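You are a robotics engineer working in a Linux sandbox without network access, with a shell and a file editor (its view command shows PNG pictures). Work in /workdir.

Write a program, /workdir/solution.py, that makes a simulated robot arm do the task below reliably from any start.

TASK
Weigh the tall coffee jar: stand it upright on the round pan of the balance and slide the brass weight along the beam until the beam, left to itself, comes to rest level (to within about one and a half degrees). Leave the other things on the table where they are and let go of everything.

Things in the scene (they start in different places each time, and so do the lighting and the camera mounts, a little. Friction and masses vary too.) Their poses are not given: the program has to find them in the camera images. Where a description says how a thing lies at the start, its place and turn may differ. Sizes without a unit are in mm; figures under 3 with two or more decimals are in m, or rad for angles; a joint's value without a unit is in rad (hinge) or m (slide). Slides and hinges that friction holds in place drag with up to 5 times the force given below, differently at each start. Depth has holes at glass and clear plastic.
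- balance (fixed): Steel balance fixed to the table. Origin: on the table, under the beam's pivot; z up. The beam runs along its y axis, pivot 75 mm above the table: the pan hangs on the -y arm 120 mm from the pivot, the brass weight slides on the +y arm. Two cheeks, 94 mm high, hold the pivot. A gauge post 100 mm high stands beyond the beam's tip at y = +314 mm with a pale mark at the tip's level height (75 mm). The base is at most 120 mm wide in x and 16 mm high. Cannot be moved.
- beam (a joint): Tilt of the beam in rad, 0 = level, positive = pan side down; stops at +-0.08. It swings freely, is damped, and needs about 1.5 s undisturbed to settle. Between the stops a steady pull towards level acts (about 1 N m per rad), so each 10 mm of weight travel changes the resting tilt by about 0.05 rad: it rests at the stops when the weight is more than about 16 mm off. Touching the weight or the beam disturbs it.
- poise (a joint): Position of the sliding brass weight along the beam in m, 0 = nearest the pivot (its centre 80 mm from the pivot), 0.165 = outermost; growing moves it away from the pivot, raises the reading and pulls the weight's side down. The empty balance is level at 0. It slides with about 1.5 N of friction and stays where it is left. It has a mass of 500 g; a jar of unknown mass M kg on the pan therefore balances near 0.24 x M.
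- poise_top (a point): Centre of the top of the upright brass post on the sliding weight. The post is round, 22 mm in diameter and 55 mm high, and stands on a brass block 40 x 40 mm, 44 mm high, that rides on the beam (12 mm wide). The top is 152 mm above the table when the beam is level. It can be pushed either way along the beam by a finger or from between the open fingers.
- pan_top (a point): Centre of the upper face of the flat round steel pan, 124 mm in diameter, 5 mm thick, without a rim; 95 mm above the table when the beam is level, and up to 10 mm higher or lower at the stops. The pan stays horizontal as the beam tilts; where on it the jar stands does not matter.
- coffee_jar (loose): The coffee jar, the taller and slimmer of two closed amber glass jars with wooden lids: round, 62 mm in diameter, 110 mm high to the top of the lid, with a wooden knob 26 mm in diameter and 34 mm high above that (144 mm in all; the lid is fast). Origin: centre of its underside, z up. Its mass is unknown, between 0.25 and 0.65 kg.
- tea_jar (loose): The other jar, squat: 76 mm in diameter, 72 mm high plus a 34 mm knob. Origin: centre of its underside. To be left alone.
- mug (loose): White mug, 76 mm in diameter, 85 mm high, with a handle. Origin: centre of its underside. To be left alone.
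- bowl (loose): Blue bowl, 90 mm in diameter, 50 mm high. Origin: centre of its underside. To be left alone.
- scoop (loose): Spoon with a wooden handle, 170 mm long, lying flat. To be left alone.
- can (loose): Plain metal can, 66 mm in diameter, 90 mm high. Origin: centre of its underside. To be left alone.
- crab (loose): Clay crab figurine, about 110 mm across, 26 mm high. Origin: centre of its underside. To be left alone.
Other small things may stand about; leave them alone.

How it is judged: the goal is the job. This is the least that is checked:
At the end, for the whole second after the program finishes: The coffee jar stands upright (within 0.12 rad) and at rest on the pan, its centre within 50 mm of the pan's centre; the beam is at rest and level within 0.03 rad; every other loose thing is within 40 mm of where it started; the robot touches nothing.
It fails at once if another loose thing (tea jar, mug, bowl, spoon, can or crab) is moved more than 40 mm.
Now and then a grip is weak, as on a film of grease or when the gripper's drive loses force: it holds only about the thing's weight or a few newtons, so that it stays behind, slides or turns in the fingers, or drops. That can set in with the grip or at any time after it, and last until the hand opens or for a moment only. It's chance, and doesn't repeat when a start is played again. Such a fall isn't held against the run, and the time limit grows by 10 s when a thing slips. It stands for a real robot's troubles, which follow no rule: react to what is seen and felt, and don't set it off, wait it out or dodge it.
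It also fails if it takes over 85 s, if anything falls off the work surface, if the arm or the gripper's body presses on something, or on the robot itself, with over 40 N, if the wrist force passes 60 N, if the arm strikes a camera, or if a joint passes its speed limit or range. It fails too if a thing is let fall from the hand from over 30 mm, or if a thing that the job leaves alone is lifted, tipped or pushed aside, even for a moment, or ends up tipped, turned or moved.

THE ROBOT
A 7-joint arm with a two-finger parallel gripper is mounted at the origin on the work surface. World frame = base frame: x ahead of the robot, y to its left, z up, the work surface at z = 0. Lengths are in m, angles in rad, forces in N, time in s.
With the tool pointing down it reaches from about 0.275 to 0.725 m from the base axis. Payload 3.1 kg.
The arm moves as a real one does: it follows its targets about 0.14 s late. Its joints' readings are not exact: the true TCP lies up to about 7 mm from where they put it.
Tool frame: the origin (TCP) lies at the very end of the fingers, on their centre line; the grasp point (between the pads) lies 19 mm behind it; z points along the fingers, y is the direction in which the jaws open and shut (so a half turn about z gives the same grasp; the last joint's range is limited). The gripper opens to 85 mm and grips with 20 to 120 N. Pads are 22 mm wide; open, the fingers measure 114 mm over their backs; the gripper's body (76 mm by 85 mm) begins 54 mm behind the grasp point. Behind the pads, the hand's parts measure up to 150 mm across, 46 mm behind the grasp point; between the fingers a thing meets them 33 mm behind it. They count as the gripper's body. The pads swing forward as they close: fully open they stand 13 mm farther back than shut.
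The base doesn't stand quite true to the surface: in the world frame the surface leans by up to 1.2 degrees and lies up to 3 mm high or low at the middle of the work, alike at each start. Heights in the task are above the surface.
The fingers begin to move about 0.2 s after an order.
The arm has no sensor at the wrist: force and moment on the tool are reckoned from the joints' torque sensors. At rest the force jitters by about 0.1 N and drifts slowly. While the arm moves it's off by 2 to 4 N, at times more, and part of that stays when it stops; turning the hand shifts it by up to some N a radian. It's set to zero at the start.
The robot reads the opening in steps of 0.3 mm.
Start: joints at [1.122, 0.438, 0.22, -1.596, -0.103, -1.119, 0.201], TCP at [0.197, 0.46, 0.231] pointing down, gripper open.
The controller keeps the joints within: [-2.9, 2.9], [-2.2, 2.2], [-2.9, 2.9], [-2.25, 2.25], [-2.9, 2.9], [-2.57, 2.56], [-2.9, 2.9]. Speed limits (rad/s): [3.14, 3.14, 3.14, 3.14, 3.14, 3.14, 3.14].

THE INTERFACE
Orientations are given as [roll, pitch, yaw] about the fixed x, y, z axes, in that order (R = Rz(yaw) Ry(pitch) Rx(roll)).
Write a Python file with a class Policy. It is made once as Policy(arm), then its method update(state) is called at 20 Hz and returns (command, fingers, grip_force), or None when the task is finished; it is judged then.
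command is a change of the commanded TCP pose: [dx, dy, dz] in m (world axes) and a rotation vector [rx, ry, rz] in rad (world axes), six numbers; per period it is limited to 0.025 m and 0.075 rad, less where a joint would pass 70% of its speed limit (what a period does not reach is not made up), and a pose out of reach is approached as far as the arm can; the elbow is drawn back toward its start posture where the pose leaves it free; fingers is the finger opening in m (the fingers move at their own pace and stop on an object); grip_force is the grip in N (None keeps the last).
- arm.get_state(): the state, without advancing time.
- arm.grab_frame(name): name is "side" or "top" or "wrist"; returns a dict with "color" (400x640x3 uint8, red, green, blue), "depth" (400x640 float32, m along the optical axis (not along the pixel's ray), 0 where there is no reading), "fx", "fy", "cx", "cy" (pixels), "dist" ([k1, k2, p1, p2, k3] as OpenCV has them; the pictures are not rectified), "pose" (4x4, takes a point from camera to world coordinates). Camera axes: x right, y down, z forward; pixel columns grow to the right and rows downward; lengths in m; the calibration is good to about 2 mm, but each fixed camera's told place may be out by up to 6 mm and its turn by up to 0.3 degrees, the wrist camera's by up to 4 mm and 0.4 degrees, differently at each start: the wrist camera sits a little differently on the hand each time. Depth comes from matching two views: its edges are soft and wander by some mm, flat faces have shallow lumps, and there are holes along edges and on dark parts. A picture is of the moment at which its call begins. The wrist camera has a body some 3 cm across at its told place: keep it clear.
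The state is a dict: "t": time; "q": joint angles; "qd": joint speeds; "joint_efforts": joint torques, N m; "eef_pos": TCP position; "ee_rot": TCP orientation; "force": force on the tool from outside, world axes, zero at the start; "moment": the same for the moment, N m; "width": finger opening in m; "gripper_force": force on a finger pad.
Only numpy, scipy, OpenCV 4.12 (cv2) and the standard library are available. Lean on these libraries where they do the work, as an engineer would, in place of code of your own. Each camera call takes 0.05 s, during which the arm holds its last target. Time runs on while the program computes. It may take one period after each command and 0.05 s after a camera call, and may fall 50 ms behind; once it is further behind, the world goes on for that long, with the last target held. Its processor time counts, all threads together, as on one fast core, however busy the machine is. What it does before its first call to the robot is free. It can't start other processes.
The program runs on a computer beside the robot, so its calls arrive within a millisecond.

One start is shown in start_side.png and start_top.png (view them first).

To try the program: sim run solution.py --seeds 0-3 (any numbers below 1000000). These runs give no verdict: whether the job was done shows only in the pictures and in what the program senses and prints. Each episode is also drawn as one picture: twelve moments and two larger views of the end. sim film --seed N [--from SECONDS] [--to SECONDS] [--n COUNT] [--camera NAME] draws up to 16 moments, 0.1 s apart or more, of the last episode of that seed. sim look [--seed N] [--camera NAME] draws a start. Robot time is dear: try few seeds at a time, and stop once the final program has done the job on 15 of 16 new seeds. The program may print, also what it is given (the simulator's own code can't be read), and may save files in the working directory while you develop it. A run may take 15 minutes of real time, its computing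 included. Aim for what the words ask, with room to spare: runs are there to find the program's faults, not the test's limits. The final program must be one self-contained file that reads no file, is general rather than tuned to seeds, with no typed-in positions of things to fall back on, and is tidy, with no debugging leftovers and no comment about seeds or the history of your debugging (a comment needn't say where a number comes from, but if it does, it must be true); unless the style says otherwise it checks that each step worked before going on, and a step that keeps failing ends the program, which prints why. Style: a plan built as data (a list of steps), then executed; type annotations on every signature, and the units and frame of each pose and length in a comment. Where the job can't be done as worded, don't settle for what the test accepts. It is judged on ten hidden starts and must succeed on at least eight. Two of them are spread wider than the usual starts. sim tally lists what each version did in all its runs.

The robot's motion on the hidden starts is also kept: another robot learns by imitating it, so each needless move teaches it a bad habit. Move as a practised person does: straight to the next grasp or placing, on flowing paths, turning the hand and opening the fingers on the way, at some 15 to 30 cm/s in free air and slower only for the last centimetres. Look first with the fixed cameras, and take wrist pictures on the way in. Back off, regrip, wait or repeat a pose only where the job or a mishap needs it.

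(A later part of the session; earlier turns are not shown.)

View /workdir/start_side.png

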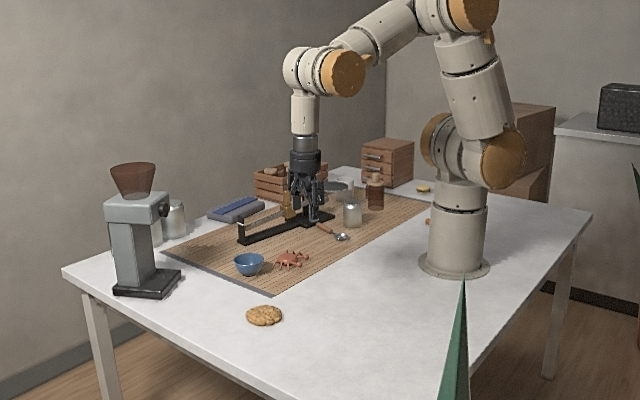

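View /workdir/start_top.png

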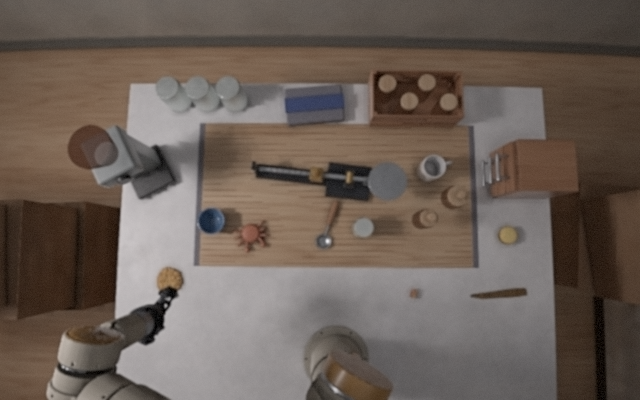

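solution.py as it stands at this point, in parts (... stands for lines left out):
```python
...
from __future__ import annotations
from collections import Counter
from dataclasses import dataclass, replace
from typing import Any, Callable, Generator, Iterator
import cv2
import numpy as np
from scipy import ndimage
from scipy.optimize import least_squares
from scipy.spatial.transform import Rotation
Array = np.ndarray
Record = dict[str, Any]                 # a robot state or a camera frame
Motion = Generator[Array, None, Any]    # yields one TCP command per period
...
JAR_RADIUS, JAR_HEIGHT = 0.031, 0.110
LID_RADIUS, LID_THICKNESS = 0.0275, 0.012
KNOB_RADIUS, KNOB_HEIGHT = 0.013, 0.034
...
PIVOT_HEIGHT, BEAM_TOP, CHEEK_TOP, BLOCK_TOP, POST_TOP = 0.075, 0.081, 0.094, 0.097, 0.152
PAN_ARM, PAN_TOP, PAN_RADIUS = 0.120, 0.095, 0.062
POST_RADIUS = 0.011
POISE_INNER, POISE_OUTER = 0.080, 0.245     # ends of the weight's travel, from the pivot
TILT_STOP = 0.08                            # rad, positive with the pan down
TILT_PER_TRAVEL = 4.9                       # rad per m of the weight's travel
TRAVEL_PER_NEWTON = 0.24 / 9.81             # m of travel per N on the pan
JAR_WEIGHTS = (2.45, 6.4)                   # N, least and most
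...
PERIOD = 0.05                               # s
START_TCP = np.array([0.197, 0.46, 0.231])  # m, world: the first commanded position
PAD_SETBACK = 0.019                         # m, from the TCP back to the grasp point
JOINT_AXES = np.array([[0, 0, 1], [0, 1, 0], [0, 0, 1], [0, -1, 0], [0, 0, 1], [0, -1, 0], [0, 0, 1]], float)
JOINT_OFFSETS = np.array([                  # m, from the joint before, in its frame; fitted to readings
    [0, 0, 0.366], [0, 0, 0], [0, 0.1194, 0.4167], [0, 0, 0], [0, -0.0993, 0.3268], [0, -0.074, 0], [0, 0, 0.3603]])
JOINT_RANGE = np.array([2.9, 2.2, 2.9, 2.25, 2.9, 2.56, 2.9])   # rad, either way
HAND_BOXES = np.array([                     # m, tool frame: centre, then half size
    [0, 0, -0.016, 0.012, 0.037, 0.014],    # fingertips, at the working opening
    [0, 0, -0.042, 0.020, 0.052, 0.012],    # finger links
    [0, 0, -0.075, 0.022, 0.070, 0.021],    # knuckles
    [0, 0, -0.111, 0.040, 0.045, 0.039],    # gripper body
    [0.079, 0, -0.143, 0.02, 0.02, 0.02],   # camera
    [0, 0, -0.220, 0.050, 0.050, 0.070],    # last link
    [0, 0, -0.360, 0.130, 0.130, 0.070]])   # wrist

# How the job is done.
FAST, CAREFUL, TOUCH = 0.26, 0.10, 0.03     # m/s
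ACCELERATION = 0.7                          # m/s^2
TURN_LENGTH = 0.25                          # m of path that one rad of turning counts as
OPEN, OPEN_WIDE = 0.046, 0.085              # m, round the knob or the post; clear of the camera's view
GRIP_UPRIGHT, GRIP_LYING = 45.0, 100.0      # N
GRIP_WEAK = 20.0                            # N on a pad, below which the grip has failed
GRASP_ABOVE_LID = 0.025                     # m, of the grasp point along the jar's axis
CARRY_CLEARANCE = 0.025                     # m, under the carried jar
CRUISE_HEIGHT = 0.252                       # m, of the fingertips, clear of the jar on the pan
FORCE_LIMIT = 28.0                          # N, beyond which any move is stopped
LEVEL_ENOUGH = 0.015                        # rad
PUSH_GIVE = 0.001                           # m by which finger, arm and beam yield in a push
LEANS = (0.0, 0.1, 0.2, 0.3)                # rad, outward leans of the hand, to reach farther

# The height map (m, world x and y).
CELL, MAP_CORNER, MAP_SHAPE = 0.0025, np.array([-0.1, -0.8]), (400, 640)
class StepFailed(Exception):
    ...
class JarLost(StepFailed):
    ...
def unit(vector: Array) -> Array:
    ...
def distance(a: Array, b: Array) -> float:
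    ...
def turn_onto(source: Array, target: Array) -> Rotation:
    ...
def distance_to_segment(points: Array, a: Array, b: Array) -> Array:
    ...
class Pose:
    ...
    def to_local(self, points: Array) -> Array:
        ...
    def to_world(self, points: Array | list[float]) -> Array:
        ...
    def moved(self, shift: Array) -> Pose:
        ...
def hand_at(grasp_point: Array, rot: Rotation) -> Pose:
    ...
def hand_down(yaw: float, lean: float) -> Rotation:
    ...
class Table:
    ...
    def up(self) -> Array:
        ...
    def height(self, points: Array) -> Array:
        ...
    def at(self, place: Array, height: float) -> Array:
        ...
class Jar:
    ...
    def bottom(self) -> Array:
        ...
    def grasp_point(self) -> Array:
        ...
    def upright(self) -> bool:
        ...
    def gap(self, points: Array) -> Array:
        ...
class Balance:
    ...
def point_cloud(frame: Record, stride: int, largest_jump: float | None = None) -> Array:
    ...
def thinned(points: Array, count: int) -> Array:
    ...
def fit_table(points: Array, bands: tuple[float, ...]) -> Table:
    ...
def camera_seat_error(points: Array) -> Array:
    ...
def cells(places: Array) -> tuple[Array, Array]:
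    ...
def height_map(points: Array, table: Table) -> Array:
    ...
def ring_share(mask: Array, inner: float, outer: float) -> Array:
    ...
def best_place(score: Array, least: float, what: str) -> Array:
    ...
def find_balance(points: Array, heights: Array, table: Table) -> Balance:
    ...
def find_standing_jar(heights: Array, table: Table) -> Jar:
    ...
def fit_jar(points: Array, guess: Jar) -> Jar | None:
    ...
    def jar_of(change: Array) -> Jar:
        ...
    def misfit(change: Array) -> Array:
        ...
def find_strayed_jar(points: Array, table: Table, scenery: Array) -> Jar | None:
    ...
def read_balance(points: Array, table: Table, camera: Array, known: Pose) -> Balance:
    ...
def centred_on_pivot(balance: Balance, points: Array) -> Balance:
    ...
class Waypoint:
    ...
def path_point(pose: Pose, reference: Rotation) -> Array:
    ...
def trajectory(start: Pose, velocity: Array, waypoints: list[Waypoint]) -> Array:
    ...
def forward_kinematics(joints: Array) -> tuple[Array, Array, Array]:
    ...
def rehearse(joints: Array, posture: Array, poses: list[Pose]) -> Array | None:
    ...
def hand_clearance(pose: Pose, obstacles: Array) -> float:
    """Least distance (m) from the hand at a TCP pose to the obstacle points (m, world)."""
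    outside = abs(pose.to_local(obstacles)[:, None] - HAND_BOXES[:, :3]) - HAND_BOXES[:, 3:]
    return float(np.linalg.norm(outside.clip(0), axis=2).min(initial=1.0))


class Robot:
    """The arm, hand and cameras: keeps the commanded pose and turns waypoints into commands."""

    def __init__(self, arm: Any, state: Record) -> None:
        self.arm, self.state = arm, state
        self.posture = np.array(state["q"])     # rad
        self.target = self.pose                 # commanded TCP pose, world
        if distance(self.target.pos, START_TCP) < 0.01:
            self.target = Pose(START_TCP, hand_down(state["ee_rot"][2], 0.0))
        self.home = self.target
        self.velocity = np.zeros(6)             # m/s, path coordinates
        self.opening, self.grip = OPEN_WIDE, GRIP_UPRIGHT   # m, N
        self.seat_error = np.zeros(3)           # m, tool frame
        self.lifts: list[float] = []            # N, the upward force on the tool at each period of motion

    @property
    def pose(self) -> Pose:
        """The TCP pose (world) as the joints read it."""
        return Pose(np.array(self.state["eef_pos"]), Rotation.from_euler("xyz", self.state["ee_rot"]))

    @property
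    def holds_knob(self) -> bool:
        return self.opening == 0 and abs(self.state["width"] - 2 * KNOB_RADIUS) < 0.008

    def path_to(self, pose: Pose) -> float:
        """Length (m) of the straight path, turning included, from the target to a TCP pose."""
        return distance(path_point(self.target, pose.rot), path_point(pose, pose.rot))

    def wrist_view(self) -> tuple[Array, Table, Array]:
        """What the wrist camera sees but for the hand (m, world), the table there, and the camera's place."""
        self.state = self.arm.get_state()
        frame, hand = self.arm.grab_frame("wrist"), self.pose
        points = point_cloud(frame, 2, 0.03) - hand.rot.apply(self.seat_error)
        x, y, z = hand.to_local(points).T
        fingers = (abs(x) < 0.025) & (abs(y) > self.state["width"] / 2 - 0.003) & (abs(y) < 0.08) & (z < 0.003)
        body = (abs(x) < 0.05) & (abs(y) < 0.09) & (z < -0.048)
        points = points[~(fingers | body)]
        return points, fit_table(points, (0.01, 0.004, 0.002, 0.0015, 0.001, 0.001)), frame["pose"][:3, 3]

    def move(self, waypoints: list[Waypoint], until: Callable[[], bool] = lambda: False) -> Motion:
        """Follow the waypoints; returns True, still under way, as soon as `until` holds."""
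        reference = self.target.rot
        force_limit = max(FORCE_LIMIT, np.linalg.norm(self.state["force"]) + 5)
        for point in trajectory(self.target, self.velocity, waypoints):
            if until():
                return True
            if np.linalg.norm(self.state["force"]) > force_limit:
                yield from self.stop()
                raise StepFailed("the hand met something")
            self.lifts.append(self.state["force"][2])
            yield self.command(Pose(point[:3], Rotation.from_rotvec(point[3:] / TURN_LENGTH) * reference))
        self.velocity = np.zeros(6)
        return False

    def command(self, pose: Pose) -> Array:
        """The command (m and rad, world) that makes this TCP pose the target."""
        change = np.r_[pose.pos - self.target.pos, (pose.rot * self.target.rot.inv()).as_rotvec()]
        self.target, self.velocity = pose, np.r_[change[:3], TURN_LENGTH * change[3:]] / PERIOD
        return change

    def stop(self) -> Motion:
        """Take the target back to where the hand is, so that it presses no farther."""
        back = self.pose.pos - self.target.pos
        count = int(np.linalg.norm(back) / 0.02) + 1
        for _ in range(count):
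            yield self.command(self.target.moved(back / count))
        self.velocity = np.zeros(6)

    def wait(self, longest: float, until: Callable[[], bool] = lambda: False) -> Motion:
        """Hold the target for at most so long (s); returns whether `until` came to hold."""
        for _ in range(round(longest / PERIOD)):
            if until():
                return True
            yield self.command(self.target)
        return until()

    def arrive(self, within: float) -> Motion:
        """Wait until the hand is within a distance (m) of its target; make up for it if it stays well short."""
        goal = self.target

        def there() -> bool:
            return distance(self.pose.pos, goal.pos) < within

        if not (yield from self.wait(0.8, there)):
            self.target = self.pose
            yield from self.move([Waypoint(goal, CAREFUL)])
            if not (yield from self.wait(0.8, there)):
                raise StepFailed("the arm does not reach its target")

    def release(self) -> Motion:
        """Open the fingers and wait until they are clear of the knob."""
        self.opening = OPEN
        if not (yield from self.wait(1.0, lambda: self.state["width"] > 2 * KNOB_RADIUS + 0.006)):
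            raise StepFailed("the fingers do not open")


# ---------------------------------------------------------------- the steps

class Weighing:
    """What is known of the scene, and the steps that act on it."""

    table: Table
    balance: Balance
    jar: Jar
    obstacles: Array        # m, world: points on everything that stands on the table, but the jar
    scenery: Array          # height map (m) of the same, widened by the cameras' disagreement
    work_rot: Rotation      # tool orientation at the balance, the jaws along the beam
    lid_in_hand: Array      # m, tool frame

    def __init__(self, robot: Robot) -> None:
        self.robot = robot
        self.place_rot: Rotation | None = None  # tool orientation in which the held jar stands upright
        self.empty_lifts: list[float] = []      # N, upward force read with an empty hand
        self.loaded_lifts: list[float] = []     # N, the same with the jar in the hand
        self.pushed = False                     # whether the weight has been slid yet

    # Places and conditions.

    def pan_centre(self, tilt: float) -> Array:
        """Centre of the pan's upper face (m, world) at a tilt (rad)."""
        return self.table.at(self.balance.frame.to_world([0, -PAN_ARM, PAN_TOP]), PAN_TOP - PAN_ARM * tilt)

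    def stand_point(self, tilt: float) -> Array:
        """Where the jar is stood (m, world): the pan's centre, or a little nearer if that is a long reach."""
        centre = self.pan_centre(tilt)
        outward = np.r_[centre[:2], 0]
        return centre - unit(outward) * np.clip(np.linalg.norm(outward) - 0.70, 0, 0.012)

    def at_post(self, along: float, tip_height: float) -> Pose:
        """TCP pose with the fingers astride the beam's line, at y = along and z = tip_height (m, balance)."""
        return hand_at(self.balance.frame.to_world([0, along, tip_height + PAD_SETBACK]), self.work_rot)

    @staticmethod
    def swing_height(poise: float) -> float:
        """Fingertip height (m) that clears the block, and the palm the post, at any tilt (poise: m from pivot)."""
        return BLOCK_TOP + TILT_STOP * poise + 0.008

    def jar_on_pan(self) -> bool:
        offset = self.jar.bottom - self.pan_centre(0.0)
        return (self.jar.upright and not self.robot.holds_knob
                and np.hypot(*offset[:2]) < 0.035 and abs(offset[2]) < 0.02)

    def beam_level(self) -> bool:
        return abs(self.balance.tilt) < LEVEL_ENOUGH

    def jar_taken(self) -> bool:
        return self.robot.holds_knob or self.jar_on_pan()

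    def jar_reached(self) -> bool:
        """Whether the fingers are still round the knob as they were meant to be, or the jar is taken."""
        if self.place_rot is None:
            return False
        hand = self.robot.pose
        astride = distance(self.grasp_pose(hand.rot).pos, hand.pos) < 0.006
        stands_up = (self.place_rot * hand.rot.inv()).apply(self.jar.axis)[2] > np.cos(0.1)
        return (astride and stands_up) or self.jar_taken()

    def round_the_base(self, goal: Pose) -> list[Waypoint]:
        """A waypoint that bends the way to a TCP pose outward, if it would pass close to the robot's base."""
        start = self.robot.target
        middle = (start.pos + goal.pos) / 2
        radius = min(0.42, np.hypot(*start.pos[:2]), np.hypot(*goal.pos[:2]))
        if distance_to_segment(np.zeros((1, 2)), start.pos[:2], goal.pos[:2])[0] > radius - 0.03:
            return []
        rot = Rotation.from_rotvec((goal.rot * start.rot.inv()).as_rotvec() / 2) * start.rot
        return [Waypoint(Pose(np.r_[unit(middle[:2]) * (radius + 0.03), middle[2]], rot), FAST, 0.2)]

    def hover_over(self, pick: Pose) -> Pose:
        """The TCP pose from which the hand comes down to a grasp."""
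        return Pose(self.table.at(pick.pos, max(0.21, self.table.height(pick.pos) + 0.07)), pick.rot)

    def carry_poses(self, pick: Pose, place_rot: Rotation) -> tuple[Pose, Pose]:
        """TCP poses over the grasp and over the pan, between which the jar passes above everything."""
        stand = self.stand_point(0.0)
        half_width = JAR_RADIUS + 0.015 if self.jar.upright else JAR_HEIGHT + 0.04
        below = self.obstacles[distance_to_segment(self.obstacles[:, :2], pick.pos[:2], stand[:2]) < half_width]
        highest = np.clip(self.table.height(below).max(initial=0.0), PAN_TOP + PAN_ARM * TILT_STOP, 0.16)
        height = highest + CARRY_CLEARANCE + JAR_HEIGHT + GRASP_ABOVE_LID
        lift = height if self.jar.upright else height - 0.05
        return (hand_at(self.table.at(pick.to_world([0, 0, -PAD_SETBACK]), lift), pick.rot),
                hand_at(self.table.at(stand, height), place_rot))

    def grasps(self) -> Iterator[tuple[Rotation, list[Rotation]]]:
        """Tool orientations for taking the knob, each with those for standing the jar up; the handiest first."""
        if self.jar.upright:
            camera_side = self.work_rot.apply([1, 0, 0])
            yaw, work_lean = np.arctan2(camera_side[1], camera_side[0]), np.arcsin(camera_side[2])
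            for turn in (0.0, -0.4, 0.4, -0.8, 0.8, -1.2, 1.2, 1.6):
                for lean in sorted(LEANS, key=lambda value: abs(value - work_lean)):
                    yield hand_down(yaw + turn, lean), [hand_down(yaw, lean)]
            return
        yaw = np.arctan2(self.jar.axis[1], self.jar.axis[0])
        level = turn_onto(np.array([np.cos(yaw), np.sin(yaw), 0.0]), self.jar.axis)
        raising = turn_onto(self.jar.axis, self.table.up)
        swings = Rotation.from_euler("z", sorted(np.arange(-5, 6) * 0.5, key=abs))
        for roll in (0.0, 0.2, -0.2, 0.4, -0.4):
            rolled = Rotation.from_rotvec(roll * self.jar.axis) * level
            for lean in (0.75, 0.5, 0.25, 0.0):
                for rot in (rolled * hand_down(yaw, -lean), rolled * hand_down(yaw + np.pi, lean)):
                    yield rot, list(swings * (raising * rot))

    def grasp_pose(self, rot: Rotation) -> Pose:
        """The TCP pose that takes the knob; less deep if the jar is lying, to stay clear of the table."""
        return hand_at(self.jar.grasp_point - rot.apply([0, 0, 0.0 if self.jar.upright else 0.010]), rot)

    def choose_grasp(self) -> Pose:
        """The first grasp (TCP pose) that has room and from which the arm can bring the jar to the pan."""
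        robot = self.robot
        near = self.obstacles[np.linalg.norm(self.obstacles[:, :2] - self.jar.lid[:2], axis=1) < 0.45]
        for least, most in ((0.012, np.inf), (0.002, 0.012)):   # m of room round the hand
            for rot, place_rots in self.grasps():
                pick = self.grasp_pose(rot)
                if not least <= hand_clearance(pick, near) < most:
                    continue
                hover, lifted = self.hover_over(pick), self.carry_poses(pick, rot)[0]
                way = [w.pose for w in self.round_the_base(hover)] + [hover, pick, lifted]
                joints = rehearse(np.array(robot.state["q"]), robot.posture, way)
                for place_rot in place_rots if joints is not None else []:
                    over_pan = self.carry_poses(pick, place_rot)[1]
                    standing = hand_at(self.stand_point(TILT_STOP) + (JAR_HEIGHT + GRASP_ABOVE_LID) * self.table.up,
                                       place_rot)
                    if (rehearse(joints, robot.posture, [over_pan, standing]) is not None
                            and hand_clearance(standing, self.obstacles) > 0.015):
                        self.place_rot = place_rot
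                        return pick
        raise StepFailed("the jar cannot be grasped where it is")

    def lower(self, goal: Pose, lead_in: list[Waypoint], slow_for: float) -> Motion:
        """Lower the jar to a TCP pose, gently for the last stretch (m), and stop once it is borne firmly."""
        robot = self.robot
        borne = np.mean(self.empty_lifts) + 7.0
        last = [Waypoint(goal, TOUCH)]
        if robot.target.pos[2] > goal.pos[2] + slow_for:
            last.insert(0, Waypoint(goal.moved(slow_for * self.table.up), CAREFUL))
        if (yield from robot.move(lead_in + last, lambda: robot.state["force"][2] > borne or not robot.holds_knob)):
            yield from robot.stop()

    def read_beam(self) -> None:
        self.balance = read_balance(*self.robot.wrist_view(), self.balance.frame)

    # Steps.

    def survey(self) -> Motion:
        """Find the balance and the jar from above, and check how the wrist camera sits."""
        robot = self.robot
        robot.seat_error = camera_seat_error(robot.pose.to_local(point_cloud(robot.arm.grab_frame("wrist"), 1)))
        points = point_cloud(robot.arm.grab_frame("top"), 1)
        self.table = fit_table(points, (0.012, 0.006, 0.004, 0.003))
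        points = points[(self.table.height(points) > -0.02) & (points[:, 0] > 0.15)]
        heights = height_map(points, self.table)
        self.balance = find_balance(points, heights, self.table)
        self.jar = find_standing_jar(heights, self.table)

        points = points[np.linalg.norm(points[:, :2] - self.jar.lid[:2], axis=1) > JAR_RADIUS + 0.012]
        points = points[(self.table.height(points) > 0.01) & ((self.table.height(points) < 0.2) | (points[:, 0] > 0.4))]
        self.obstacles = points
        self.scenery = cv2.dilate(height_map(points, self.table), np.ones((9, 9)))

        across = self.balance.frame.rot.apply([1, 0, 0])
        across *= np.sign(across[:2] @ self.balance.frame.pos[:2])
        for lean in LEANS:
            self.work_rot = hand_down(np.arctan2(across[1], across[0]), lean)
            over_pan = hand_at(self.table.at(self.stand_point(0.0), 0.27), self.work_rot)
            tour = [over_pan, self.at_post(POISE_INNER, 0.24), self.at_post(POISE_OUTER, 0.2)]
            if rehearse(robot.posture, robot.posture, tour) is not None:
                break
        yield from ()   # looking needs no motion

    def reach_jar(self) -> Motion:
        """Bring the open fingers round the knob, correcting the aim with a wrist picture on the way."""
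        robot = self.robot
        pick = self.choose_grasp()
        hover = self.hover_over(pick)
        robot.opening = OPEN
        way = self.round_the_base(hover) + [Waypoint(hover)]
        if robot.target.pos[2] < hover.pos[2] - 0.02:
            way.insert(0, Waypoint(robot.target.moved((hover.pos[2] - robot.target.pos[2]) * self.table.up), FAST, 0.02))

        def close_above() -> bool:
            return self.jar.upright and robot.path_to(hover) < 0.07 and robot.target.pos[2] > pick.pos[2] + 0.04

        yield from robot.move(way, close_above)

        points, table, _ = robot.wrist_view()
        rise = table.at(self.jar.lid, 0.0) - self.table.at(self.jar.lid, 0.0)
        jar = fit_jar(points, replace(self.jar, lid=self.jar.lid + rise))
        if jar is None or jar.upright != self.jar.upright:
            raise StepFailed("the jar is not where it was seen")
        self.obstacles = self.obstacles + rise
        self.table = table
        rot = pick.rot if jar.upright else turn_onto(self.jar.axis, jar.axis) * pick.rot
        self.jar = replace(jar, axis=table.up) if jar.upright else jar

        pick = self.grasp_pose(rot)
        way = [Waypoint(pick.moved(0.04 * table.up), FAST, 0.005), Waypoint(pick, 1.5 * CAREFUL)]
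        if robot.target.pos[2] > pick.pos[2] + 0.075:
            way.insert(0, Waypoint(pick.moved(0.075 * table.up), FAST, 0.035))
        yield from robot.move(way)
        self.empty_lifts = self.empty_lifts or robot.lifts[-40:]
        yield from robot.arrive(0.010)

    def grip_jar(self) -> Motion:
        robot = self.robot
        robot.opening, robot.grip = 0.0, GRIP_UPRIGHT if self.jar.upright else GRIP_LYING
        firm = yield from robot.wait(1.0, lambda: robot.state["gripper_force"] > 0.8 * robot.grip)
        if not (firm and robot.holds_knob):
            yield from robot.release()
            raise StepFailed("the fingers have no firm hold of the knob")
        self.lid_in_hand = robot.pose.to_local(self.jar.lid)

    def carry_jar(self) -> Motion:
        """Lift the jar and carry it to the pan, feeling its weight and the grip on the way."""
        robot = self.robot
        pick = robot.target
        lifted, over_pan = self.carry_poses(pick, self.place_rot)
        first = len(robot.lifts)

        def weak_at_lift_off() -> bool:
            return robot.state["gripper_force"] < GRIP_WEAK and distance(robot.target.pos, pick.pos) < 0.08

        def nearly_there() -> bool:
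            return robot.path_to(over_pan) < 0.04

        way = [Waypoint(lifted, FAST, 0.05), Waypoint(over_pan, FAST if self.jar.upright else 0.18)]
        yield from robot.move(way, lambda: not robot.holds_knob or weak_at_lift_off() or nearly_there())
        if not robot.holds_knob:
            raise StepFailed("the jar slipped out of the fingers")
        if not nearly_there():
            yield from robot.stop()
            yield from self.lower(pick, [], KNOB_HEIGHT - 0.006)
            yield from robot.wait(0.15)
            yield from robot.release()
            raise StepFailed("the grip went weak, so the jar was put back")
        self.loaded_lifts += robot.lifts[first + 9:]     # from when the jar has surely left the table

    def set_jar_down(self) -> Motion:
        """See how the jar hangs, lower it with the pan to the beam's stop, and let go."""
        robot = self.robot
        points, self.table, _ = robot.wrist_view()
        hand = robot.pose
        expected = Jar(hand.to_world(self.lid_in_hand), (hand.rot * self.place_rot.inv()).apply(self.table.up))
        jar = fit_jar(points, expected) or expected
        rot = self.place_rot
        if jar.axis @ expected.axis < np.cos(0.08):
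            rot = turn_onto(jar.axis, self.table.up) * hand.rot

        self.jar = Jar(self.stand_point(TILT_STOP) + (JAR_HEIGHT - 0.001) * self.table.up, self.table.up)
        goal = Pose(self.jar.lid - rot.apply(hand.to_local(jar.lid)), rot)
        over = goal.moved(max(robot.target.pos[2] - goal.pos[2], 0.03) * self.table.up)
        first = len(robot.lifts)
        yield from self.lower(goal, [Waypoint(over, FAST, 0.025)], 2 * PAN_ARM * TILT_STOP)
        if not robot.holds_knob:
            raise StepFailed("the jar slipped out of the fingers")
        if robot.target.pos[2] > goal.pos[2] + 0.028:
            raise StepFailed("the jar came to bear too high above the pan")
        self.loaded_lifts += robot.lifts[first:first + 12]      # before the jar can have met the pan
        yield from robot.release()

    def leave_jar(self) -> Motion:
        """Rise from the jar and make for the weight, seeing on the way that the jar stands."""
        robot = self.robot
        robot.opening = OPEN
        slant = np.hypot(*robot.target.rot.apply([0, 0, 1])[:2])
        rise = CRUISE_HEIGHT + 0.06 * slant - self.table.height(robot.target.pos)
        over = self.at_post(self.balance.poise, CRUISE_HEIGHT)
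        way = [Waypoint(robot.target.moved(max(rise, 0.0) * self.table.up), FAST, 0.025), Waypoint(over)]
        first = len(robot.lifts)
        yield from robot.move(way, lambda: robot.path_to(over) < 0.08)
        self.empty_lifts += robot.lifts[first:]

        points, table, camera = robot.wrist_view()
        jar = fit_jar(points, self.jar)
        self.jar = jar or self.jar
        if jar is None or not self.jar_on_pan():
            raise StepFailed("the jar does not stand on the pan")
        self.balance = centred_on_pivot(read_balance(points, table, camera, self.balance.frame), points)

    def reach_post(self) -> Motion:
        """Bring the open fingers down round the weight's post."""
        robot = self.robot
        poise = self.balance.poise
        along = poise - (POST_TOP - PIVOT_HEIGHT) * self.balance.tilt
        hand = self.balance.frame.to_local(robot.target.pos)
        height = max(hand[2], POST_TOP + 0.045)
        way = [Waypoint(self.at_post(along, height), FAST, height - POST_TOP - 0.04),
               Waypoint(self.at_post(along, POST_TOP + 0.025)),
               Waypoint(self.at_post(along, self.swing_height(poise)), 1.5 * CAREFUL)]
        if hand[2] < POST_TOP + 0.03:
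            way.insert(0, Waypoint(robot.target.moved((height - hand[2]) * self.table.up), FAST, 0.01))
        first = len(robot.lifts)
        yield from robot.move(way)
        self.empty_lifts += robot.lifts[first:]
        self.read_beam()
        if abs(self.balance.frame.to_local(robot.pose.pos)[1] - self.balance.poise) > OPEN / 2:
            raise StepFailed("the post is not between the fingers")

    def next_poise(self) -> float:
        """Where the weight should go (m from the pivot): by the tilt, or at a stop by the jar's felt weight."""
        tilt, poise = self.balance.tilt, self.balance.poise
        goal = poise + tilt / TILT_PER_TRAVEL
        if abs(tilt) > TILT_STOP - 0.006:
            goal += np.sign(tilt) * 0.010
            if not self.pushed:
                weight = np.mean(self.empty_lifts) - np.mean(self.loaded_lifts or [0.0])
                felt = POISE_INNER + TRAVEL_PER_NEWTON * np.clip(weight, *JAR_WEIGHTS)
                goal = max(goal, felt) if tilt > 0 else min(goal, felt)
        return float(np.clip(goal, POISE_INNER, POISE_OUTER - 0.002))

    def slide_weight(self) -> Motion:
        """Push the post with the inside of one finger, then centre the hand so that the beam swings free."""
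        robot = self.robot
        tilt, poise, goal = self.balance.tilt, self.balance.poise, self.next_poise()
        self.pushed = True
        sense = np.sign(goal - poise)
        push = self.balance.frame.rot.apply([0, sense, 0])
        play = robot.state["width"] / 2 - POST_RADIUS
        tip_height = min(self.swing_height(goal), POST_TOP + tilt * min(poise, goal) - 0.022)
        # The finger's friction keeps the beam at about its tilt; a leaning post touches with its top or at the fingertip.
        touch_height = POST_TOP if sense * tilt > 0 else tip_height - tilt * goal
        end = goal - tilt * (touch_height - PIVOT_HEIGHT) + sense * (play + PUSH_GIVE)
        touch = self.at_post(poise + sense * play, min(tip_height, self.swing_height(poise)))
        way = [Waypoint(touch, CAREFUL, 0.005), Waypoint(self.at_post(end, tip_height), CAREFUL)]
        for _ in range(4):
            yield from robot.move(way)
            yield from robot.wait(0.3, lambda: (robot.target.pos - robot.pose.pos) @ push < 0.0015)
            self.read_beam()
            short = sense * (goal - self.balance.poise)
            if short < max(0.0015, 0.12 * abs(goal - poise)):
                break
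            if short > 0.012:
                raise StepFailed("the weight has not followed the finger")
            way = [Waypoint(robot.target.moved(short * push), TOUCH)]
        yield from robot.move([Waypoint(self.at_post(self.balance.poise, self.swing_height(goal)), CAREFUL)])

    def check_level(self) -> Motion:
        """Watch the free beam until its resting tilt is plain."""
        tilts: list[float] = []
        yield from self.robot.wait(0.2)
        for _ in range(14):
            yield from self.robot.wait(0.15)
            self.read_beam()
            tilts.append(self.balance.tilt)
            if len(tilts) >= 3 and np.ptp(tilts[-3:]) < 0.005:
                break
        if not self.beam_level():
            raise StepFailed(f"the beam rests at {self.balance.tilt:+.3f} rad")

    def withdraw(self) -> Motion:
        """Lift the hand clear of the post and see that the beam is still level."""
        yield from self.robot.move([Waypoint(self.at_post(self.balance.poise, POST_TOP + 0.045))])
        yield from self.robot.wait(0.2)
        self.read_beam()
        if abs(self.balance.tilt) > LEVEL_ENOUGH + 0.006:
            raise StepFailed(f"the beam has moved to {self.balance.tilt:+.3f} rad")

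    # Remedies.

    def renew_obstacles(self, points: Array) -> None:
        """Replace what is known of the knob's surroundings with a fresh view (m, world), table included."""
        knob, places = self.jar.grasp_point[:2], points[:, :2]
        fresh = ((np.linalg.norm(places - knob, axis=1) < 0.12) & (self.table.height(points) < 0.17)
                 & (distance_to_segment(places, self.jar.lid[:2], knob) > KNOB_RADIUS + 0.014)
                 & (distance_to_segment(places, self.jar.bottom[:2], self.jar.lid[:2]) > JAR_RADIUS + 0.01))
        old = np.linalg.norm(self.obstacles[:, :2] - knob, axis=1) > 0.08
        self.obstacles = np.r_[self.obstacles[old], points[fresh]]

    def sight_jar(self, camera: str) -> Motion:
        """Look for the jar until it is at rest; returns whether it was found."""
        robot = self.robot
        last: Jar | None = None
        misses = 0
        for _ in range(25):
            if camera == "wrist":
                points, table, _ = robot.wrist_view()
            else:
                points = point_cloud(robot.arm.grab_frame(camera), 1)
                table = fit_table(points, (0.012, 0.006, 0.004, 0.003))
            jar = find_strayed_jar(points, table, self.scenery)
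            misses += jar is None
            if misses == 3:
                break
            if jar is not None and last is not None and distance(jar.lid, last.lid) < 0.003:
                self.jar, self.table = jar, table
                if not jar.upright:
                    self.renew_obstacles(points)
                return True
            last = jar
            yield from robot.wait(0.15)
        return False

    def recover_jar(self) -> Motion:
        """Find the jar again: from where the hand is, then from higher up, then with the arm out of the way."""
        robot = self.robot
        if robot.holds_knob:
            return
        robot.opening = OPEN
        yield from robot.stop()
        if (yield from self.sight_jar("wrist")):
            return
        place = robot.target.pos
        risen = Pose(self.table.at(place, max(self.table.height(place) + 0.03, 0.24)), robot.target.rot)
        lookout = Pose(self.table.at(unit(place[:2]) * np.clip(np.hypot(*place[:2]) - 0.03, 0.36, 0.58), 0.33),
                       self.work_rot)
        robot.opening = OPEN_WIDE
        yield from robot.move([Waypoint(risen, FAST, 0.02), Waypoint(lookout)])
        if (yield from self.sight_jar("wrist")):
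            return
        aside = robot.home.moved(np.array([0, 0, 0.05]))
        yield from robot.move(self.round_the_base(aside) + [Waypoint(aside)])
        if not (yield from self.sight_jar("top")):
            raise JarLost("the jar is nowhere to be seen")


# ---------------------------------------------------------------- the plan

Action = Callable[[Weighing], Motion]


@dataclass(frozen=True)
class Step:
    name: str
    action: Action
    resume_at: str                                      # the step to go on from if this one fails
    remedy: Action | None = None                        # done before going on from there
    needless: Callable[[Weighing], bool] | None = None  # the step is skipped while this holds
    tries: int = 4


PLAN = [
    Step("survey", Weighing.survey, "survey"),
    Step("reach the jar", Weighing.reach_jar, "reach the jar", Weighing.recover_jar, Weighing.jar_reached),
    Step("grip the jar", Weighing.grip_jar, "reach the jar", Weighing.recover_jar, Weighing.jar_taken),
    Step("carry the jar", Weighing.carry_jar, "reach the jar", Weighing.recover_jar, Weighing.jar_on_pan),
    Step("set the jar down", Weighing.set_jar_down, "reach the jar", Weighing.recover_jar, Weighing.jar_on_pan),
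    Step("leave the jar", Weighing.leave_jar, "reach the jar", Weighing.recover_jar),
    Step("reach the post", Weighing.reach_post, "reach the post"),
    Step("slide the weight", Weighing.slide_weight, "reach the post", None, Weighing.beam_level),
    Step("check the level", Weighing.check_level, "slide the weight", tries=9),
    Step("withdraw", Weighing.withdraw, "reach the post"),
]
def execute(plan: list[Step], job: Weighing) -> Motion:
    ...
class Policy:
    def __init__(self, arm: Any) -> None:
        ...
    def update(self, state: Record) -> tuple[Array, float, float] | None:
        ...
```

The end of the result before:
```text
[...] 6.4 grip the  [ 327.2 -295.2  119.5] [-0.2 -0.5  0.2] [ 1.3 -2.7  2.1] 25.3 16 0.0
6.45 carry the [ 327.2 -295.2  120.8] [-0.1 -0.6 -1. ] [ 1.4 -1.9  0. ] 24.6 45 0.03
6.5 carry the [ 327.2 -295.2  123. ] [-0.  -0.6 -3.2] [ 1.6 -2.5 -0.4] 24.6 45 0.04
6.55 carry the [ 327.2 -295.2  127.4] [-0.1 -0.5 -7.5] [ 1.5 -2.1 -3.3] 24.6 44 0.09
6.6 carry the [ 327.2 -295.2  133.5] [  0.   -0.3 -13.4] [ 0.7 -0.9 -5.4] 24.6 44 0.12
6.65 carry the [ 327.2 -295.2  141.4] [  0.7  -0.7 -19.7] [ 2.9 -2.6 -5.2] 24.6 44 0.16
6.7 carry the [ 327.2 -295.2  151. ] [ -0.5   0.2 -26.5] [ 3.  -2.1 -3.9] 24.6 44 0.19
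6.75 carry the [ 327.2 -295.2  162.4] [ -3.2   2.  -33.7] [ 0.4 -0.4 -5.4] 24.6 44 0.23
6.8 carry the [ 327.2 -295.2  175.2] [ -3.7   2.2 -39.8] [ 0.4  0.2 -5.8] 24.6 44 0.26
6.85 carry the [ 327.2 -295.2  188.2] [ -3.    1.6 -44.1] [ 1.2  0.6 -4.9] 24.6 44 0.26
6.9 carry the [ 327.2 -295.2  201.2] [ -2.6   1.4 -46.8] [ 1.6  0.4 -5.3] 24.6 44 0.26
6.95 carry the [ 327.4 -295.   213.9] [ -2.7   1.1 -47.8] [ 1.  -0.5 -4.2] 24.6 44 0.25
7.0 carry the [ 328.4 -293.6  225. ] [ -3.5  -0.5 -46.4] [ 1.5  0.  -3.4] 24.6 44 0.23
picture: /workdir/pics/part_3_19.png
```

```bash
cd /workdir; python3 - <<'E'
s=open('solution.py').read()
def rep(a,b):
    global s
    assert s.count(a)==1,(s.count(a),a)
    s=s.replace(a,b)
rep('''        force_limit = max(FORCE_LIMIT, np.linalg.norm(self.state["force"]) + 5)
''','')
rep('''            if np.linalg.norm(self.state["force"]) > force_limit:
''','''            if -unit(self.velocity[:3]) @ self.state["force"] > FORCE_LIMIT:
''')
rep("FORCE_LIMIT = 28.0                          # N, beyond which any move is stopped","FORCE_LIMIT = 22.0                          # N against the motion, beyond which any move is stopped")
rep("GRIP_WEAK = 20.0                            # N on a pad, below which the grip has failed","GRIP_LOWERING = 24.0                        # N: the knob slides before the jar is pressed down hard\nGRIP_WEAK = 20.0                            # N on a pad, below which the carrying grip has failed")
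rep('''        borne = np.mean(self.empty_lifts) + 7.0
''','''        robot.grip = GRIP_LOWERING
        borne = np.mean(self.empty_lifts) + 7.0
''')
rep('''    def grip_jar(self) -> Motion:
        robot = self.robot
        robot.opening, robot.grip = 0.0, GRIP_UPRIGHT if self.jar.upright else GRIP_LYING
        firm = yield from robot.wait(1.0, lambda: robot.state["gripper_force"] > 0.8 * robot.grip)
''','''    def grip_jar(self) -> Motion:
        """Close on the knob, giving way as the pads swing forward, and feel that the hold is firm."""
        robot = self.robot
        robot.opening, robot.grip = 0.0, GRIP_UPRIGHT if self.jar.upright else GRIP_LYING
        yield from robot.wait(0.5, lambda: robot.state["width"] < OPEN - 0.003)
        yield robot.command(robot.target.moved(0.002 * self.table.up))
        firm = yield from robot.wait(0.6, lambda: robot.state["gripper_force"] > 0.8 * robot.grip)
''')
rep('''        if not robot.holds_knob:
            raise StepFailed("the jar slipped out of the fingers")
        if not nearly_there():
            yield from robot.stop()
            yield from self.lower(pick, [], KNOB_HEIGHT - 0.006)
            yield from robot.wait(0.15)
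            yield from robot.release()
            raise StepFailed("the grip went weak, so the jar was put back")
''','''        if robot.holds_knob and not nearly_there():
            yield from robot.wait(0.25, lambda: not robot.holds_knob)
            yield from self.lower(pick.moved(-0.002 * self.table.up), [], KNOB_HEIGHT - 0.006)
            if robot.holds_knob:
                yield from robot.release()
                raise StepFailed("the grip went weak, so the jar was put back")
        if not robot.holds_knob:
            raise StepFailed("the jar slipped out of the fingers")
''')
rep('''        first = len(robot.lifts)

        def weak_at_lift_off() -> bool:
            return robot.state["gripper_force"] < GRIP_WEAK and distance(robot.target.pos, pick.pos) < 0.08
''','''        first = len(robot.lifts)
        over_its_place = robot.grip != GRIP_LOWERING
        robot.grip = max(robot.grip, GRIP_UPRIGHT)

        def weak_at_lift_off() -> bool:
            return over_its_place and robot.state["gripper_force"] < GRIP_WEAK and robot.path_to(pick) < 0.08
''')
rep('''        if (yield from robot.move(lead_in + last, lambda: robot.state["force"][2] > borne or not robot.holds_knob)):
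            yield from robot.stop()
''','''        yield from robot.move(lead_in + last, lambda: robot.state["force"][2] > borne or not robot.holds_knob)
        if robot.state["force"][2] > borne:
            yield from robot.stop()
''')
rep('''        robot.opening = OPEN
        yield from robot.stop()
''','''        robot.opening = OPEN
        yield from robot.wait(0.2)
''')
rep('''        if robot.target.pos[2] < hover.pos[2] - 0.02:
            way.insert(0, Waypoint(robot.target.moved((hover.pos[2] - robot.target.pos[2]) * self.table.up), FAST, 0.02))
''','''        climb = hover.pos[2] - robot.target.pos[2]
        if climb > 0.02:
            way.insert(0, Waypoint(robot.target.moved(climb * self.table.up), FAST, 0.02))
''')
rep("# The finger's friction keeps the beam at about its tilt; a leaning post touches with its top or at the fingertip.","# Friction at the finger keeps the beam near its tilt; a leaning post touches at its top or at the fingertip.")
# a flag instead of inferring from the grip
rep('''        over_its_place = robot.grip != GRIP_LOWERING
        robot.grip = max(robot.grip, GRIP_UPRIGHT)
''','''        from_rest = distance(self.grasp_pose(pick.rot).pos, pick.pos) < 0.01 and robot.grip > GRIP_LOWERING
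        robot.grip = max(robot.grip, GRIP_UPRIGHT)
''')
rep("return over_its_place and","return from_rest and")
open('solution.py','w').write(s)
E
cat > drop2.py <<'E'
def _hook(s,st,r):
    if _tag[0]=='carry the jar' and not hasattr(s,'t0'): s.t0=st['t']; s.d=(0,.1)[int(st['t']*20)%2]; print('drop',s.d)
    if hasattr(s,'t0') and s.d-.01<st['t']-s.t0<s.d+LONG: return r[0],.0262,r[2]
    return r
Policy.hook=_hook
E
{ cat solution.py wrap.py; echo LONG=.3; cat drop2.py; } > devdrop.py; sim run devdrop.py --seeds 17-20 | grep -v drawn
```

```text
seed 17: ran (20.54 s, 0.14 s of it while the program computed)
  peaks (forces smoothed over 0.04 s; joint_speed as a share of its limit): {'wrist_N': 10.35, 'joint_speed': 0.24}
  printed:
        0.0-  4.4 reach the jar tilt -0.0293 poise 0.0900
    drop 0.1
        4.8-  5.5 carry the jar tilt -0.0293 poise 0.0900
    carry the jar: the jar slipped out of the fingers; going on from 'reach the jar'.
        6.1-  6.8 reach the jar tilt -0.0293 poise 0.0900
        7.2-  9.0 carry the jar tilt -0.0293 poise 0.0900
       10.6- 11.5 leave the jar tilt +0.0833 poise 0.0886
       11.5- 12.9 reach the post tilt +0.0827 poise 0.0913
       12.9- 14.9 slide the weight tilt +0.0750 poise 0.1962
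       14.9- 15.7 check the level tilt +0.0295 poise 0.1955
    check the level: the beam rests at +0.029 rad; going on from 'slide the weight'.
       15.7- 17.3 slide the weight tilt +0.0127 poise 0.2018
       17.3- 18.2 check the level tilt +0.0013 poise 0.2012
       18.2- 19.2 withdraw tilt +0.0019 poise 0.2006
    The beam rests at +0.002 rad; the jar weighs about 0.50 kg.
    felt 4.732152656802636 4.852286438621404 38
    log 1799221962.567
seed 18: ran (19.77 s, 0.07 s of it while the program computed)
  peaks (forces smoothed over 0.04 s; joint_speed as a share of its limit): {'wrist_N': 17.83, 'joint_speed': 0.23}
  printed:
        0.0-  4.5 reach the jar tilt -0.0630 poise 0.1210
    drop 0
        4.9-  5.9 carry the jar tilt -0.0630 poise 0.1210
    carry the jar: the grip went weak, so the jar was put back; going on from 'reach the jar'.
        6.3-  7.2 reach the jar tilt -0.0630 poise 0.1210
        7.6-  9.5 carry the jar tilt -0.0630 poise 0.1210
       11.1- 12.2 leave the jar tilt +0.0818 poise 0.1169
       12.2- 13.5 reach the post tilt +0.0807 poise 0.1189
       13.5- 14.7 slide the weight tilt +0.0742 poise 0.1602
       14.7- 15.4 check the level tilt +0.0611 poise 0.1612
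    check the level: the beam rests at +0.061 rad; going on from 'slide the weight'.
       15.4- 16.7 slide the weight tilt +0.0244 poise 0.1744
       16.7- 17.5 check the level tilt -0.0114 poise 0.1745
       17.5- 18.4 withdraw tilt -0.0114 poise 0.1747
    The beam rests at -0.011 rad; the jar weighs about 0.38 kg.
    felt 3.3613217132350703 3.28515859697205 40
    log 1799221962.555
seed 19: ran (19.66 s, 0.11 s of it while the program computed)
  peaks (forces smoothed over 0.04 s; joint_speed as a share of its limit): {'wrist_N': 9.06, 'joint_speed': 0.23}
  printed:
        0.0-  4.4 reach the jar tilt -0.0554 poise 0.1195
    drop 0
        4.8-  5.5 carry the jar tilt -0.0554 poise 0.1195
    carry the jar: the jar slipped out of the fingers; going on from 'reach the jar'.
        5.9-  6.6 reach the jar tilt -0.0554 poise 0.1195
        7.0-  8.6 carry the jar tilt -0.0554 poise 0.1195
       10.2- 11.3 leave the jar tilt +0.0828 poise 0.1148
       11.3- 12.6 reach the post tilt +0.0811 poise 0.1162
       12.6- 14.4 slide the weight tilt +0.0702 poise 0.1944
       14.4- 15.4 check the level tilt -0.0250 poise 0.1935
    check the level: the beam rests at -0.025 rad; going on from 'slide the weight'.
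       15.4- 16.4 slide the weight tilt -0.0171 poise 0.1896
       16.4- 17.4 check the level tilt -0.0059 poise 0.1896
       17.4- 18.3 withdraw tilt -0.0056 poise 0.1909
    The beam rests at -0.006 rad; the jar weighs about 0.46 kg.
    felt 4.90049505967001 4.693816006682319 36
    log 1799221962.553
seed 20: ran (19.61 s, 0.11 s of it while the program computed)
  peaks (forces smoothed over 0.04 s; joint_speed as a share of its limit): {'wrist_N': 6.59, 'joint_speed': 0.3}
  printed:
        0.0-  4.9 reach the jar tilt -0.0631 poise 0.1012
    drop 0.1
        5.3-  6.0 carry the jar tilt -0.0631 poise 0.1012
    carry the jar: the jar slipped out of the fingers; going on from 'reach the jar'.
        6.4-  7.4 reach the jar tilt -0.0631 poise 0.1012
        7.8-  9.0 carry the jar tilt -0.0631 poise 0.1012
       10.5- 11.5 leave the jar tilt +0.0811 poise 0.1004
       11.5- 12.9 reach the post tilt +0.0812 poise 0.1026
       12.9- 14.1 slide the weight tilt +0.0782 poise 0.1469
       14.1- 15.1 check the level tilt +0.0154 poise 0.1471
    check the level: the beam rests at +0.015 rad; going on from 'slide the weight'.
       15.1- 16.6 slide the weight tilt -0.0082 poise 0.1502
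       16.6- 17.3 check the level tilt -0.0020 poise 0.1501
       17.3- 18.3 withdraw tilt -0.0009 poise 0.1507
    The beam rests at -0.001 rad; the jar weighs about 0.29 kg.
    felt 3.18595045570349 2.380501134920174 27
    log 1799221962.997
4 run
```

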